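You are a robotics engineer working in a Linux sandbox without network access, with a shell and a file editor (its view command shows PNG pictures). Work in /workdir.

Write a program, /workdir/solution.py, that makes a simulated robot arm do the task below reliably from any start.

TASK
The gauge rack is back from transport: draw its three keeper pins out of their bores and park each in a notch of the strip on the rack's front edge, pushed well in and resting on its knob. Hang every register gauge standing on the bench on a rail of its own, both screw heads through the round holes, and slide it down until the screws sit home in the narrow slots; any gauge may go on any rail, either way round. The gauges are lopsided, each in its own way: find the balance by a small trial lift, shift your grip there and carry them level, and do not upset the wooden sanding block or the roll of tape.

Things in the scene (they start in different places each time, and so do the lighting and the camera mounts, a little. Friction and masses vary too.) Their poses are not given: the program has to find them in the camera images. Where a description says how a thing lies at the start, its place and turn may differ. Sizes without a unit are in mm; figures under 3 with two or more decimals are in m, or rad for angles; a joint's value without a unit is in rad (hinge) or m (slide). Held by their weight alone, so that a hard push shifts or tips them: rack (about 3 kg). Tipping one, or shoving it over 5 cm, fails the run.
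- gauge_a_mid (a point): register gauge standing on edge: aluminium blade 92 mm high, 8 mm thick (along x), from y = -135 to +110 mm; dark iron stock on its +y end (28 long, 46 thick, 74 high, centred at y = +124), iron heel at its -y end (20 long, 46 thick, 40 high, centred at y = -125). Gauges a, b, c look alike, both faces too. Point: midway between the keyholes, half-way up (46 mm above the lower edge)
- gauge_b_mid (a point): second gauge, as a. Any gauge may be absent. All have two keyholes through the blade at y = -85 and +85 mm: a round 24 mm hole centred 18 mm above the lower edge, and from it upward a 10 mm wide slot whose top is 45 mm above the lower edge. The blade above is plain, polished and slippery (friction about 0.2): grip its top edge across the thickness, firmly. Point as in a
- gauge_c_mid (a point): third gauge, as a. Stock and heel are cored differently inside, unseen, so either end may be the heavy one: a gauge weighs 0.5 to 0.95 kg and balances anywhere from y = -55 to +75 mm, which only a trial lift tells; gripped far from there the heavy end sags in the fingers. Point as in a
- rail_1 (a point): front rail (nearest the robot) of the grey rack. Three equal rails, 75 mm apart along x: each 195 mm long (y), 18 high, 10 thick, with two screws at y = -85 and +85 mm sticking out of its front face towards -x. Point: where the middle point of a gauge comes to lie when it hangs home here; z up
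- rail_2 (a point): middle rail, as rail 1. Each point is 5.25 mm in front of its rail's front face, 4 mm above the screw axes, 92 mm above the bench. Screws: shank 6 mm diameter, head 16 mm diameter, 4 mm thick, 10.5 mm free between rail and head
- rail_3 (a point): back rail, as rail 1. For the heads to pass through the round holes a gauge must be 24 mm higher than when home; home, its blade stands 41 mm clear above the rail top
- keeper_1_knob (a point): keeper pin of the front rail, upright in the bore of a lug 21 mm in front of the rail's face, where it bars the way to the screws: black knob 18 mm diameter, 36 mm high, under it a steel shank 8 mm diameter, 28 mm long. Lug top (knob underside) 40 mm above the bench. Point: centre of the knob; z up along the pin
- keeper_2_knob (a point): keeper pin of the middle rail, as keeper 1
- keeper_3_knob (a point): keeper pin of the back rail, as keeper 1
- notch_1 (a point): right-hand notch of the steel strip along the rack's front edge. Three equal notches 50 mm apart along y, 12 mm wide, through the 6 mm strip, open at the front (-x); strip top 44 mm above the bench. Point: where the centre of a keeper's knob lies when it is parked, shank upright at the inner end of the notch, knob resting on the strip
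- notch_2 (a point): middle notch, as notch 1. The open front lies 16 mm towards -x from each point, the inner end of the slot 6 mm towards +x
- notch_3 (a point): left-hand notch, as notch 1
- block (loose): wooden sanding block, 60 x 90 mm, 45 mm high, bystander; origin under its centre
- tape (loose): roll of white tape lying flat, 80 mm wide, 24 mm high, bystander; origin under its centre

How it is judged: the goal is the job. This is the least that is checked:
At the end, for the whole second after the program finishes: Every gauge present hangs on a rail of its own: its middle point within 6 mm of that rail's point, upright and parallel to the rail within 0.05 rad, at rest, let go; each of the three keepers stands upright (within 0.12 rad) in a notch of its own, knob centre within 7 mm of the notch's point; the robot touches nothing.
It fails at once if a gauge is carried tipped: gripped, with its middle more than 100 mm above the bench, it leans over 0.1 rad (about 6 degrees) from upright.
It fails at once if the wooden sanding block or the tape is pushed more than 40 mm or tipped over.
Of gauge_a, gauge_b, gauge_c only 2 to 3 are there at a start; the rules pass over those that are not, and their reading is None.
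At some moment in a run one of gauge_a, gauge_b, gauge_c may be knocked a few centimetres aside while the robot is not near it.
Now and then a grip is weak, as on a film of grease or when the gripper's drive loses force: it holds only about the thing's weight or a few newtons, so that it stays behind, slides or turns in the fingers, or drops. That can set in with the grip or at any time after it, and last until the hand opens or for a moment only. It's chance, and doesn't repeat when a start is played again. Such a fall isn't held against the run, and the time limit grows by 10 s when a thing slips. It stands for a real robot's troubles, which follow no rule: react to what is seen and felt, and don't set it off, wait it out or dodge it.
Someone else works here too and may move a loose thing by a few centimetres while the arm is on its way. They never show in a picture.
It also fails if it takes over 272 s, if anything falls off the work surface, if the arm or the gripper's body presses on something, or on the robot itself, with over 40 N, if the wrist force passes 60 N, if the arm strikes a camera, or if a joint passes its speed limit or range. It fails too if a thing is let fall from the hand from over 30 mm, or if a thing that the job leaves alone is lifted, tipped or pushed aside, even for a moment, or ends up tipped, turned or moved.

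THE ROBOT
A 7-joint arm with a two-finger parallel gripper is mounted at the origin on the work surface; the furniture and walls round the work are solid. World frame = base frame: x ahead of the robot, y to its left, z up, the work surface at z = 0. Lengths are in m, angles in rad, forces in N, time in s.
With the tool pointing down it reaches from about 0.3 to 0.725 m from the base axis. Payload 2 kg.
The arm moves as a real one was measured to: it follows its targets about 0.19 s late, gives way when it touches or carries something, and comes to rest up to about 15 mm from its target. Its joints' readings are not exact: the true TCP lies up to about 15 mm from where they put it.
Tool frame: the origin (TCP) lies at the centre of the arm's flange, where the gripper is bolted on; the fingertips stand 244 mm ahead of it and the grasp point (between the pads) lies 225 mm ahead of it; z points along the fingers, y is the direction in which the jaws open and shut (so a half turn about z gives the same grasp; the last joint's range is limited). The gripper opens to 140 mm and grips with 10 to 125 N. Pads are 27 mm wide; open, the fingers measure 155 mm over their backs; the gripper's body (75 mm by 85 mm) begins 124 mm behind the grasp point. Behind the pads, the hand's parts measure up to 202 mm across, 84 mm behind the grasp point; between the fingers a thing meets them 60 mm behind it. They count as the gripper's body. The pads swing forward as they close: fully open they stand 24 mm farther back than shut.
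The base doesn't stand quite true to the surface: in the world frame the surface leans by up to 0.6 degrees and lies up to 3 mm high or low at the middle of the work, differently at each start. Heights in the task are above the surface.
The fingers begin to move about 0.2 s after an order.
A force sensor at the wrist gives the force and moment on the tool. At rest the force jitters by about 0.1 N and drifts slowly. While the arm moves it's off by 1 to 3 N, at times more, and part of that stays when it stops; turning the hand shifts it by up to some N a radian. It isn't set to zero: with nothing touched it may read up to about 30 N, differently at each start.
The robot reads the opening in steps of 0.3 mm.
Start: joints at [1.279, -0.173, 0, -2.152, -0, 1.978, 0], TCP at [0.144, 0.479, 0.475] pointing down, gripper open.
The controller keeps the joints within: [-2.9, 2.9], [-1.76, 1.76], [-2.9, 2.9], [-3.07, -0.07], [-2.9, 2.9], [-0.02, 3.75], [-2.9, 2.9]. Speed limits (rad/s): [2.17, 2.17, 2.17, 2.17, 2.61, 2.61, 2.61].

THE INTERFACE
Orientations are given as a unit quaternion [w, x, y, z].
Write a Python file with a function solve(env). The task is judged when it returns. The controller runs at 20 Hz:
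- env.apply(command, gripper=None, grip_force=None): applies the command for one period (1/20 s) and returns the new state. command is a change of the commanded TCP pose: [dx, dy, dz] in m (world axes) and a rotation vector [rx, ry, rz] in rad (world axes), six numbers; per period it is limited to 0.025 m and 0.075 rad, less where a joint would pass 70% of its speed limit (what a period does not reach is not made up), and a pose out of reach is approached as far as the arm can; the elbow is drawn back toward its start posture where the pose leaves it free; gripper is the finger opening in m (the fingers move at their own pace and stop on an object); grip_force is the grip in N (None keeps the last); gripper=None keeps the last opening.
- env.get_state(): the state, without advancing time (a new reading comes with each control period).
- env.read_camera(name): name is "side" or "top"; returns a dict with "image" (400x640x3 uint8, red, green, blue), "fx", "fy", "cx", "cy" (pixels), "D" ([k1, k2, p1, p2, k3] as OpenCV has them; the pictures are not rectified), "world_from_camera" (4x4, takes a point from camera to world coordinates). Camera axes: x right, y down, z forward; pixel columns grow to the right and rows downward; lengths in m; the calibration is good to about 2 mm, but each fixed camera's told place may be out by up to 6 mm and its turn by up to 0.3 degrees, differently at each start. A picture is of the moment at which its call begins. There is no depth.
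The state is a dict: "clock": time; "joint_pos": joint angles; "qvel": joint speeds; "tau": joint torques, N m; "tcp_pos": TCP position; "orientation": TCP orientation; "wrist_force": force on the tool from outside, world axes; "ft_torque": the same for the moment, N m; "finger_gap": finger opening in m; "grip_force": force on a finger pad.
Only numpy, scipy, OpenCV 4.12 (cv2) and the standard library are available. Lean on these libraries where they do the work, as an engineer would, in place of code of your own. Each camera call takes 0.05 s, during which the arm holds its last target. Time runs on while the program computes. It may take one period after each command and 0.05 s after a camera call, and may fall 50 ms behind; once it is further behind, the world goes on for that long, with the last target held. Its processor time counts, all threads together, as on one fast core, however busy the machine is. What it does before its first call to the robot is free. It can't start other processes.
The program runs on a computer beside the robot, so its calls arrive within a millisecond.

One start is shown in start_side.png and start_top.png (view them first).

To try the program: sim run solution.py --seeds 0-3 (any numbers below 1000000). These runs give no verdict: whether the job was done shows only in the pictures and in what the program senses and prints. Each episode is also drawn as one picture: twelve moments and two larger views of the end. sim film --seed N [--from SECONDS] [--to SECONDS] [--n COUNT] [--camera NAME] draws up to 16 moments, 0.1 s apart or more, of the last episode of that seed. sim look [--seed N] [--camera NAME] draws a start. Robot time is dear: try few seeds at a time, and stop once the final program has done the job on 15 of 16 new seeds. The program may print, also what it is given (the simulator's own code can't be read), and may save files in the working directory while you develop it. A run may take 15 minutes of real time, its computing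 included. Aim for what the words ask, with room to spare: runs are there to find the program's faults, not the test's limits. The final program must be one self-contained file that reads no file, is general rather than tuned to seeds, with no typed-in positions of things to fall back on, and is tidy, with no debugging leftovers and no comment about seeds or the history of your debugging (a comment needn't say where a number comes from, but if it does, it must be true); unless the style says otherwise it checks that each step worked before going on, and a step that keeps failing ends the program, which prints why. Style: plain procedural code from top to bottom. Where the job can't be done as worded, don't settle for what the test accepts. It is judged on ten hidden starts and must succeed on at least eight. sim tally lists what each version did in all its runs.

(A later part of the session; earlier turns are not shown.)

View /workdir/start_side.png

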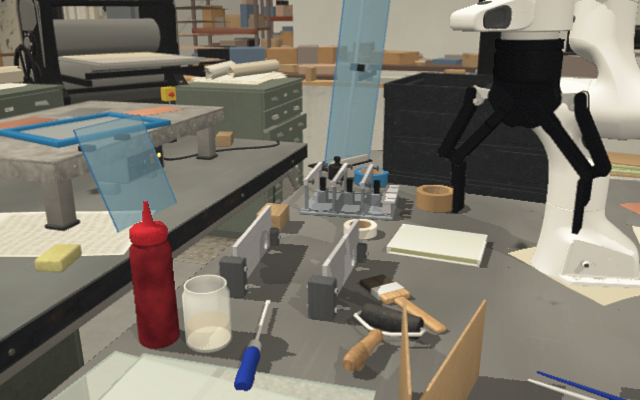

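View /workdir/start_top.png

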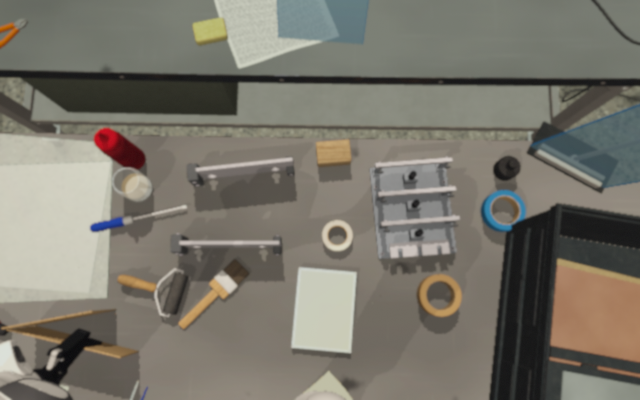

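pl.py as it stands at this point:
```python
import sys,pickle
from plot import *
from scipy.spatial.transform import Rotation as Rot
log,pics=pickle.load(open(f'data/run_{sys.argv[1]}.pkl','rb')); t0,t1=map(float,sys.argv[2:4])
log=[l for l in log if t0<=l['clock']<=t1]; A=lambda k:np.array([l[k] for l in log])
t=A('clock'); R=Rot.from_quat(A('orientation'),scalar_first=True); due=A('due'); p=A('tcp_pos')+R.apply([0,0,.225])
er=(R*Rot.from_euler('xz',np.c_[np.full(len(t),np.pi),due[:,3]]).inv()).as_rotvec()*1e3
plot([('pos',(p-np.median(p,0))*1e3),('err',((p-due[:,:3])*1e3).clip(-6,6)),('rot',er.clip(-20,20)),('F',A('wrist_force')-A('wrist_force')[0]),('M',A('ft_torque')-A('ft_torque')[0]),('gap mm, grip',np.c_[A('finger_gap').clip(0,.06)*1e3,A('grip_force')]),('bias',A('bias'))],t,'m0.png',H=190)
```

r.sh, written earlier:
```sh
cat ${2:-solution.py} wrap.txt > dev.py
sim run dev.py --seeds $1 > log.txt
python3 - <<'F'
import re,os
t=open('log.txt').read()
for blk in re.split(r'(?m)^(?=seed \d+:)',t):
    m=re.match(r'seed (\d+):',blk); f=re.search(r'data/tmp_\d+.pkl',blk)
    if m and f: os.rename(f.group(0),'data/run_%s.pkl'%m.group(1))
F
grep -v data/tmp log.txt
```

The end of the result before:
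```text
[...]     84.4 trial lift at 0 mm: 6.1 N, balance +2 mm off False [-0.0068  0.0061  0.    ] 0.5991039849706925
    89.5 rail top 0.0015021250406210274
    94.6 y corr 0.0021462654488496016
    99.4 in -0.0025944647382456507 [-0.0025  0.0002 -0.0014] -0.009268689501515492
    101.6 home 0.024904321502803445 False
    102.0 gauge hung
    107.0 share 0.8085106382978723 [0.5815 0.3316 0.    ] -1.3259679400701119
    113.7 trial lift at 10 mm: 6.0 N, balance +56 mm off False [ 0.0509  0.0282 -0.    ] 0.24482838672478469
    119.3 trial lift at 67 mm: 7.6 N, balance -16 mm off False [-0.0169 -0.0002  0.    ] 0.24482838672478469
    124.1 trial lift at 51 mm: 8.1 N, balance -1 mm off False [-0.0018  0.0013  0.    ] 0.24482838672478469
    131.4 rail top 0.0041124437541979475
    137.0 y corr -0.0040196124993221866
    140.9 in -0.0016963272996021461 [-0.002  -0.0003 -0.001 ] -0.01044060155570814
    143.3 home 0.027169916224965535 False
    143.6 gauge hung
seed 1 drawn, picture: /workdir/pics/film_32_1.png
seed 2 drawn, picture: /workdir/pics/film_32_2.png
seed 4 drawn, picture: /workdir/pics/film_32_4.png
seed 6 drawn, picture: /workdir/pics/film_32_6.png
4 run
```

```bash
cd /workdir; python3 pl.py 2 131 139; mv m0.png m1.png;  python3 pl.py 6 42 52; python3 - <<'E'
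import pickle,numpy as np
for s,a,b in ((1,18.3,19.7),(6,44.8,46.2)):
    log,_=pickle.load(open(f'data/run_{s}.pkl','rb'))
    print([(round(l['clock'],2),round(l['finger_gap']*1e3,1),round(l['grip_force'])) for l in log if a<l['clock']<b])
E
```

View /workdir/m1.png

```text
[(18.33, 40.1, 0), (18.38, 40.1, 0), (18.43, 40.1, 0), (18.48, 40.1, 0), (18.53, 40.1, 0), (18.58, 40.1, 0), (18.63, 40.1, 0), (18.68, 30.0, 0), (18.73, 17.7, 2), (18.78, 14.5, 59), (18.83, 14.5, 59), (18.88, 14.5, 59), (18.93, 14.5, 59), (18.98, 14.5, 59), (19.03, 17.1, 13), (19.08, 17.7, 6), (19.13, 17.7, 6), (19.18, 17.7, 6), (19.23, 17.7, 6), (19.28, 17.7, 6), (19.33, 17.7, 6), (19.38, 17.7, 6), (19.43, 17.7, 6), (19.48, 17.7, 6), (19.53, 17.7, 6), (19.58, 17.7, 6), (19.63, 17.7, 6), (19.68, 17.7, 6)]
[(44.85, 40.1, 0), (44.9, 40.1, 0), (44.95, 40.1, 0), (45.0, 40.1, 0), (45.05, 40.1, 0), (45.1, 30.0, 0), (45.15, 17.7, 3), (45.2, 14.5, 59), (45.25, 14.5, 59), (45.3, 14.5, 59), (45.35, 14.5, 59), (45.4, 16.7, 21), (45.45, 17.1, 14), (45.5, 17.1, 13), (45.55, 17.1, 13), (45.6, 17.1, 13), (45.65, 17.1, 13), (45.7, 17.1, 13), (45.75, 17.1, 13), (45.8, 17.1, 13), (45.85, 17.1, 13), (45.9, 17.1, 13), (45.95, 17.1, 13), (46.0, 17.1, 13), (46.05, 17.1, 13), (46.1, 17.1, 13), (46.15, 17.1, 13)]
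```

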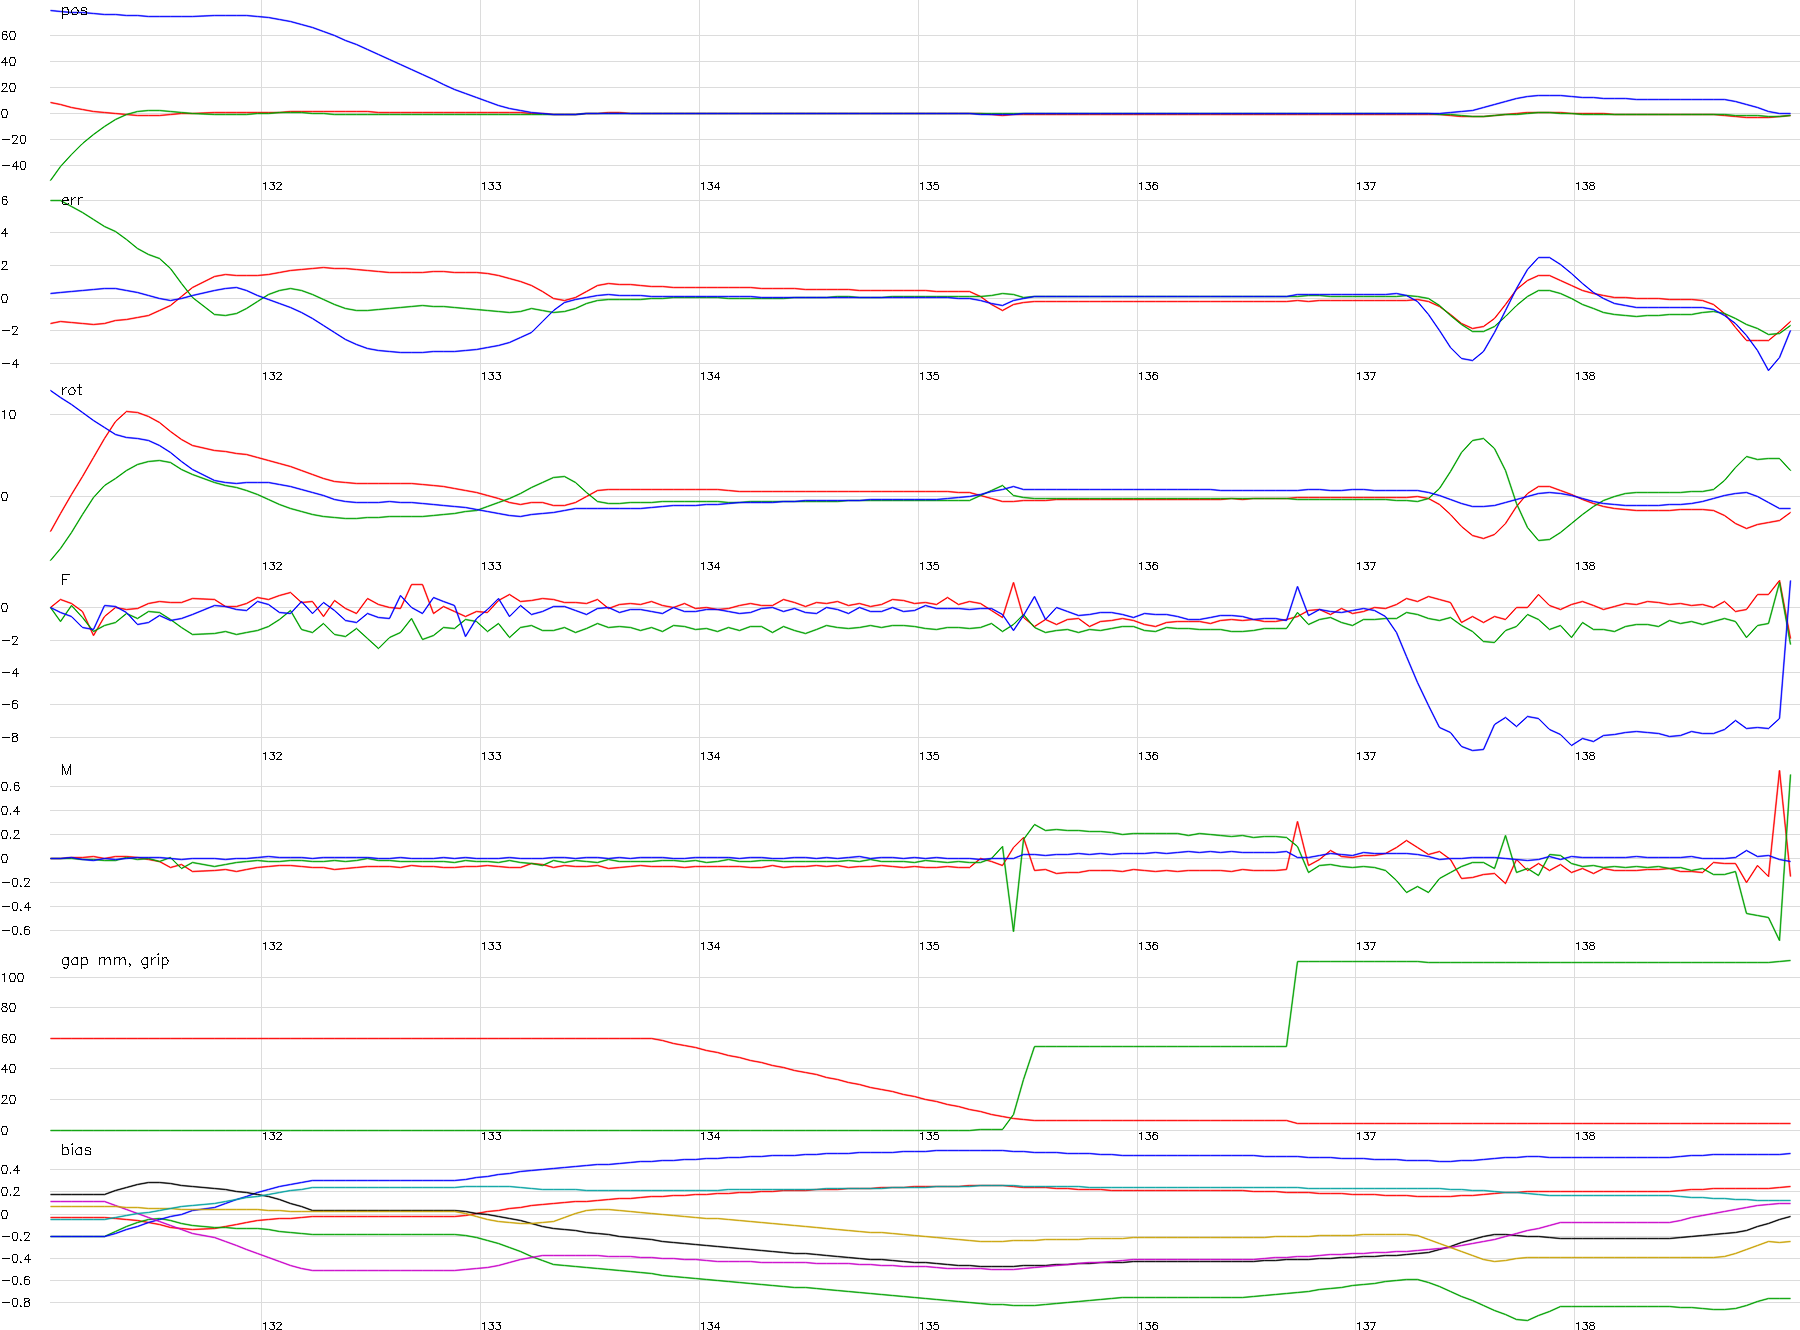

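```bash
cd /workdir; python3 - <<'E'
import pickle,numpy as np
from scipy.spatial.transform import Rotation as Rot
np.set_printoptions(precision=2,suppress=True,linewidth=220)
for s in (1,2,4,6):
    log,_=pickle.load(open(f'data/run_{s}.pkl','rb'))
    g=np.array([l['finger_gap'] for l in log]); M=np.array([l['ft_torque'] for l in log])
    for i in range(20,len(g)-30):
        if g[i-1]>.04>=g[i] and g[i+3]>.033 and g[i+5]<.036:
            y=Rot.from_quat(log[i]['orientation'],scalar_first=True).apply([0,1,0])
            print(s,np.cross([0,0,1],M[i+4:i+22]-M[i-10:i].mean(0))@y/.33)
print(g[i:i+0])
E
```

```text
1 [ 0.03  0.02 -0.    0.01  0.02 -0.   -0.01  0.01  0.03 -0.02 -0.04  0.01  0.01  0.01  0.   -0.99 -0.37 -0.34]
1 [-0.01 -0.01 -0.03  0.   -0.04  0.   -0.03  0.05  0.01  0.03 -0.02 -0.01 -0.02 -0.05 -0.   -0.87  0.65  0.  ]
1 [-0.02 -0.02 -0.04  0.   -0.    0.04  0.02 -0.01  0.01 -0.03 -0.04 -0.01  0.    0.03  0.02 -0.01  0.01 -0.48]
2 [-0.   -0.02 -0.02 -0.04  0.    0.   -0.01 -0.01 -0.01 -0.01  0.   -0.02 -0.01 -0.   -0.01 -0.24  0.76  0.09]
2 [ 0.01 -0.05  0.02 -0.03 -0.02 -0.    0.   -0.01 -0.01  0.03 -0.05 -0.03 -0.04 -0.02 -0.   -0.71  1.01  0.85]
2 [ 0.02 -0.01  0.01 -0.03  0.01 -0.    0.02  0.03 -0.    0.02  0.03  0.01  0.04  0.   -0.09 -0.36  1.72 -0.63]
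4 [ 0.01  0.01 -0.01 -0.04 -0.03  0.    0.02 -0.01 -0.01 -0.01  0.02  0.01 -0.01 -0.01  0.02 -0.86  0.51 -0.26]
4 [-0.01 -0.02 -0.   -0.01  0.    0.02  0.01  0.03 -0.   -0.01  0.02  0.03  0.02  0.02  0.01  0.98  1.16 -0.15]
6 [-0.02 -0.02 -0.02 -0.03 -0.02 -0.   -0.   -0.03  0.01 -0.01 -0.01 -0.01  0.04  0.02  0.06 -0.27  0.43  0.31]
6 [-0.1  -0.08 -0.03  0.01  0.05  0.01 -0.03 -0.02 -0.12 -0.04 -0.02  0.02  0.05  0.03 -0.06  0.89  0.3  -0.26]
[]
```

```bash
cd /workdir; cat solution.py > t.py; cat >> t.py <<'E'

def do_job(env):
    arm = start_arm(env); cam = take_picture(env, "top"); rack = find_rack(cam)
    rack.offset=np.array([-0.0008,-0.0094,0])
    seen,yaw=min(find_gauges(cam,rack),key=lambda p:p[0][0])
    g=SimpleNamespace(middle=on_bench(rack,seen),yaw=yaw,grip_y=.01); pk,_=choose_yaws(g.middle,yaw,rack)
    m=g.middle.copy(); arm.squeeze=60.
    for off in (0.01,-0.006,0.003):
        arm.opening=.06; g.middle=m+off*axes(yaw)[0]
        travel(arm,grip_point(g)+.05*UP,pk); settle(arm); straddle_blade(arm,g); print(off,(g.middle-m)@axes(yaw)[0]); release(arm,.06)
E
bash r.sh 2 t.py; python3 pl.py 2 3 20
```

View /workdir/m0.png

```text
seed 2: ran (18.6 s, 0.15 s of it while the program computed)
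  peaks (forces smoothed over 0.04 s; joint_speed as a share of its limit): {'wrist_N': 3.24, 'joint_speed': 0.21}; upsets: ['gauge_a was moved 19 mm at 2.3 s']
  printed:
    6.5 0.01 0.009999999999999992
    11.4 -0.006 -0.005999999999999986
    16.8 0.003 0.0030000000000000183
seed 2 drawn, picture: /workdir/pics/film_33_2.png
1 run
```

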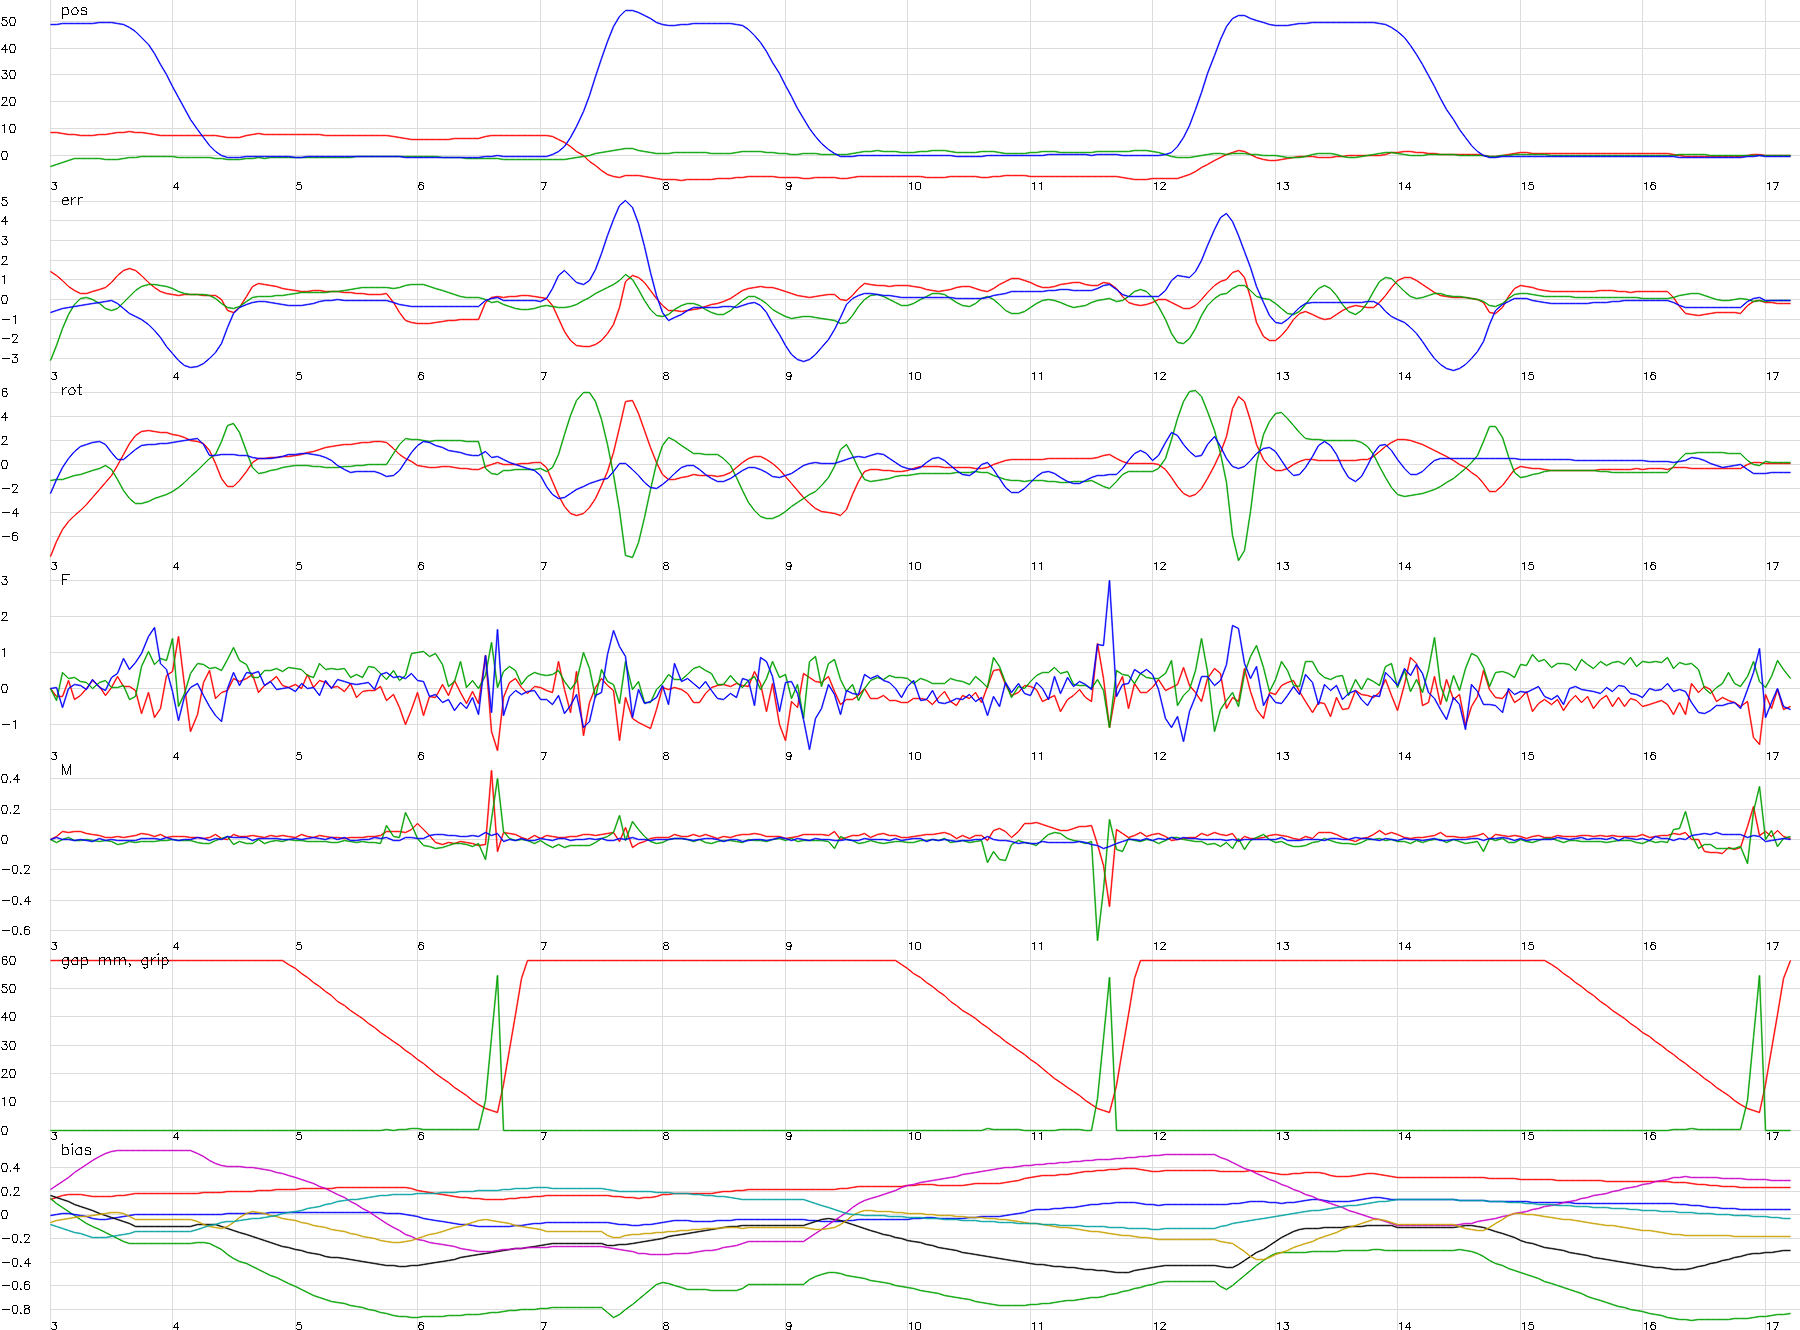

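```bash
cd /workdir; python3 - <<'E'
import pickle,numpy as np
from scipy.spatial.transform import Rotation as Rot
np.set_printoptions(precision=2,suppress=True,linewidth=250)
for s in (2,1,4,6):
    log,_=pickle.load(open(f'data/run_{s}.pkl','rb'))
    g=np.array([l['finger_gap'] for l in log]); M=np.array([l['ft_torque'] for l in log]);G=np.array([l['grip_force'] for l in log])
    for i in range(20,len(g)-24):
        if g[i-1]>.04>=g[i] and g[i+3]>.033 and g[i+5]<.036:
            y=Rot.from_quat(log[i]['orientation'],scalar_first=True).apply([0,1,0])
            if s==2: print('gap',g[i:i+22]*1e3); print('M  ',np.cross([0,0,1],M[i:i+22]-M[i-10:i].mean(0))@y/.33)
            print(s,'G',G[i:i+22])
E
```

```text
gap [39.18 37.6  36.02 34.44 32.86 31.28 29.7  28.12 26.54 24.96 23.38 21.8  19.91 18.33 16.75 15.17 13.59 12.01 10.43  8.85  7.58  6.95]
M   [-0.    0.02  0.01  0.04 -0.34 -0.12 -0.1  -0.58 -0.36 -0.1   0.05  0.09  0.15  0.14  0.1   0.06  0.06  0.07  0.11  0.07  0.37 -0.65]
2 G [ 0.    0.    0.    0.    0.19  0.    0.    0.12  0.41  0.42  0.1   0.13  0.11  0.06  0.03  0.02  0.02  0.02  0.03  0.03 10.52 32.65]
gap [39.18 37.6  36.02 34.44 32.86 31.28 29.7  28.12 26.54 24.96 23.38 21.8  19.91 18.33 16.75 15.17 13.59 12.01 10.43  8.85  7.58  6.95]
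M   [ 0.02  0.    0.43  0.2   0.35  0.37  0.09 -0.01 -0.    0.01  0.05 -0.06 -0.14 -0.18 -0.15 -0.05 -0.03 -0.02  0.02 -0.01  1.99  1.05]
2 G [ 0.    0.    0.54  0.11  0.12  0.2   0.18  0.07  0.    0.    0.    0.    0.    0.    0.    0.03  0.03  0.    0.    0.   11.11 32.18]
gap [39.18 37.6  36.02 34.44 32.86 31.28 29.7  28.12 26.54 24.96 23.38 21.8  19.91 18.33 16.75 15.17 13.59 12.01 10.43  8.85  7.58  6.95]
M   [-0.02 -0.02  0.02  0.04 -0.01  0.02  0.    0.01 -0.24 -0.26 -0.61 -0.13  0.15  0.12  0.12  0.19  0.2   0.18  0.19  0.14  0.4  -0.69]
2 G [ 0.    0.    0.    0.    0.    0.    0.    0.    0.01  0.    0.06  0.46  0.22  0.04  0.03  0.03  0.03  0.08  0.07  0.08 10.25 32.73]
1 G [ 0.    0.    0.    0.    0.    0.    0.    0.    0.    0.    0.    0.    0.    0.    0.    0.    0.    0.    0.    0.56 10.16 30.56]
1 G [ 0.    0.    0.    0.    0.    0.    0.    0.    0.    0.    0.    0.    0.    0.    0.    0.    0.    0.    0.    0.46 10.45 31.11]
1 G [ 0.    0.    0.    0.    0.    0.    0.    0.    0.    0.    0.    0.    0.    0.    0.    0.    0.    0.    0.    0.   10.05 30.55]
4 G [ 0.    0.    0.    0.    0.    0.    0.    0.    0.    0.    0.    0.    0.    0.    0.    0.    0.    0.    0.    0.4   9.93 30.66]
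4 G [ 0.    0.    0.    0.    0.    0.    0.    0.    0.    0.    0.    0.    0.    0.    0.    0.    0.    0.    0.    0.4   9.71 30.41]
6 G [ 0.    0.    0.    0.    0.    0.    0.    0.    0.    0.    0.    0.    0.    0.    0.    0.    0.    0.    0.    0.   10.08 31.03]
6 G [ 0.    0.    0.    0.    0.    0.    0.    0.    0.    0.    0.    0.    0.    0.    0.    0.    0.    0.    0.    0.51 10.56 31.37]
```

```bash
cd /workdir; python3 - <<'E'
import pickle,numpy as np,cv2
np.set_printoptions(precision=2,suppress=True,linewidth=250)
for s in (1,4,6):
    log,pics=pickle.load(open(f'data/run_{s}.pkl','rb'))
    g=np.array([l['finger_gap'] for l in log]); G=np.array([l['grip_force'] for l in log]); P=np.array([l['pos'] for l in log])
    for i in range(20,len(g)-24):
        if g[i-1]>.04>=g[i] and g[i+3]>.033 and g[i+5]<.036:
            print(s,round(log[i]['clock'],1),G[i-50:i].max(),P[i]*1e3,(P[i+18]-P[i])*1e3,g[i+16:i+23]*1e3)
E
sim film --seed 1 --from 159.5 --to 161.5 --n 4 --camera side
```

```text
1 73.0 0.0 [582.94 125.2   85.05] [-0.26  0.09 -0.04] [13.59 12.01 10.43  8.85  7.58  6.64  6.  ]
1 116.9 0.0 [398.07 152.82  85.2 ] [-0.03 -0.04  0.11] [13.59 12.01 10.43  8.85  7.58  6.64  6.  ]
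1 159.7 0.0 [591.35 254.91  84.97] [-0.15 -0.47 -0.  ] [13.59 12.01 10.43  8.85  7.58  6.64  6.  ]
4 68.5 0.0 [549.77 128.29  88.2 ] [-0.36  0.79 -0.01] [13.59 12.01 10.43  8.85  7.58  6.64  6.  ]
4 105.0 0.0 [652.19 251.7   87.6 ] [ 0.01 -0.28  0.44] [13.59 12.01 10.43  8.85  7.58  6.64  6.  ]
6 70.8 0.0 [545.75  77.95  86.78] [-0.32  0.67 -0.06] [13.59 12.01 10.43  8.85  7.58  6.64  6.  ]
6 109.7 0.0 [594.7  330.39  86.58] [-0.04 -0.03 -0.  ] [13.59 12.01 10.43  8.85  7.58  6.64  6.  ]
picture: /workdir/pics/part_1_1.png
```

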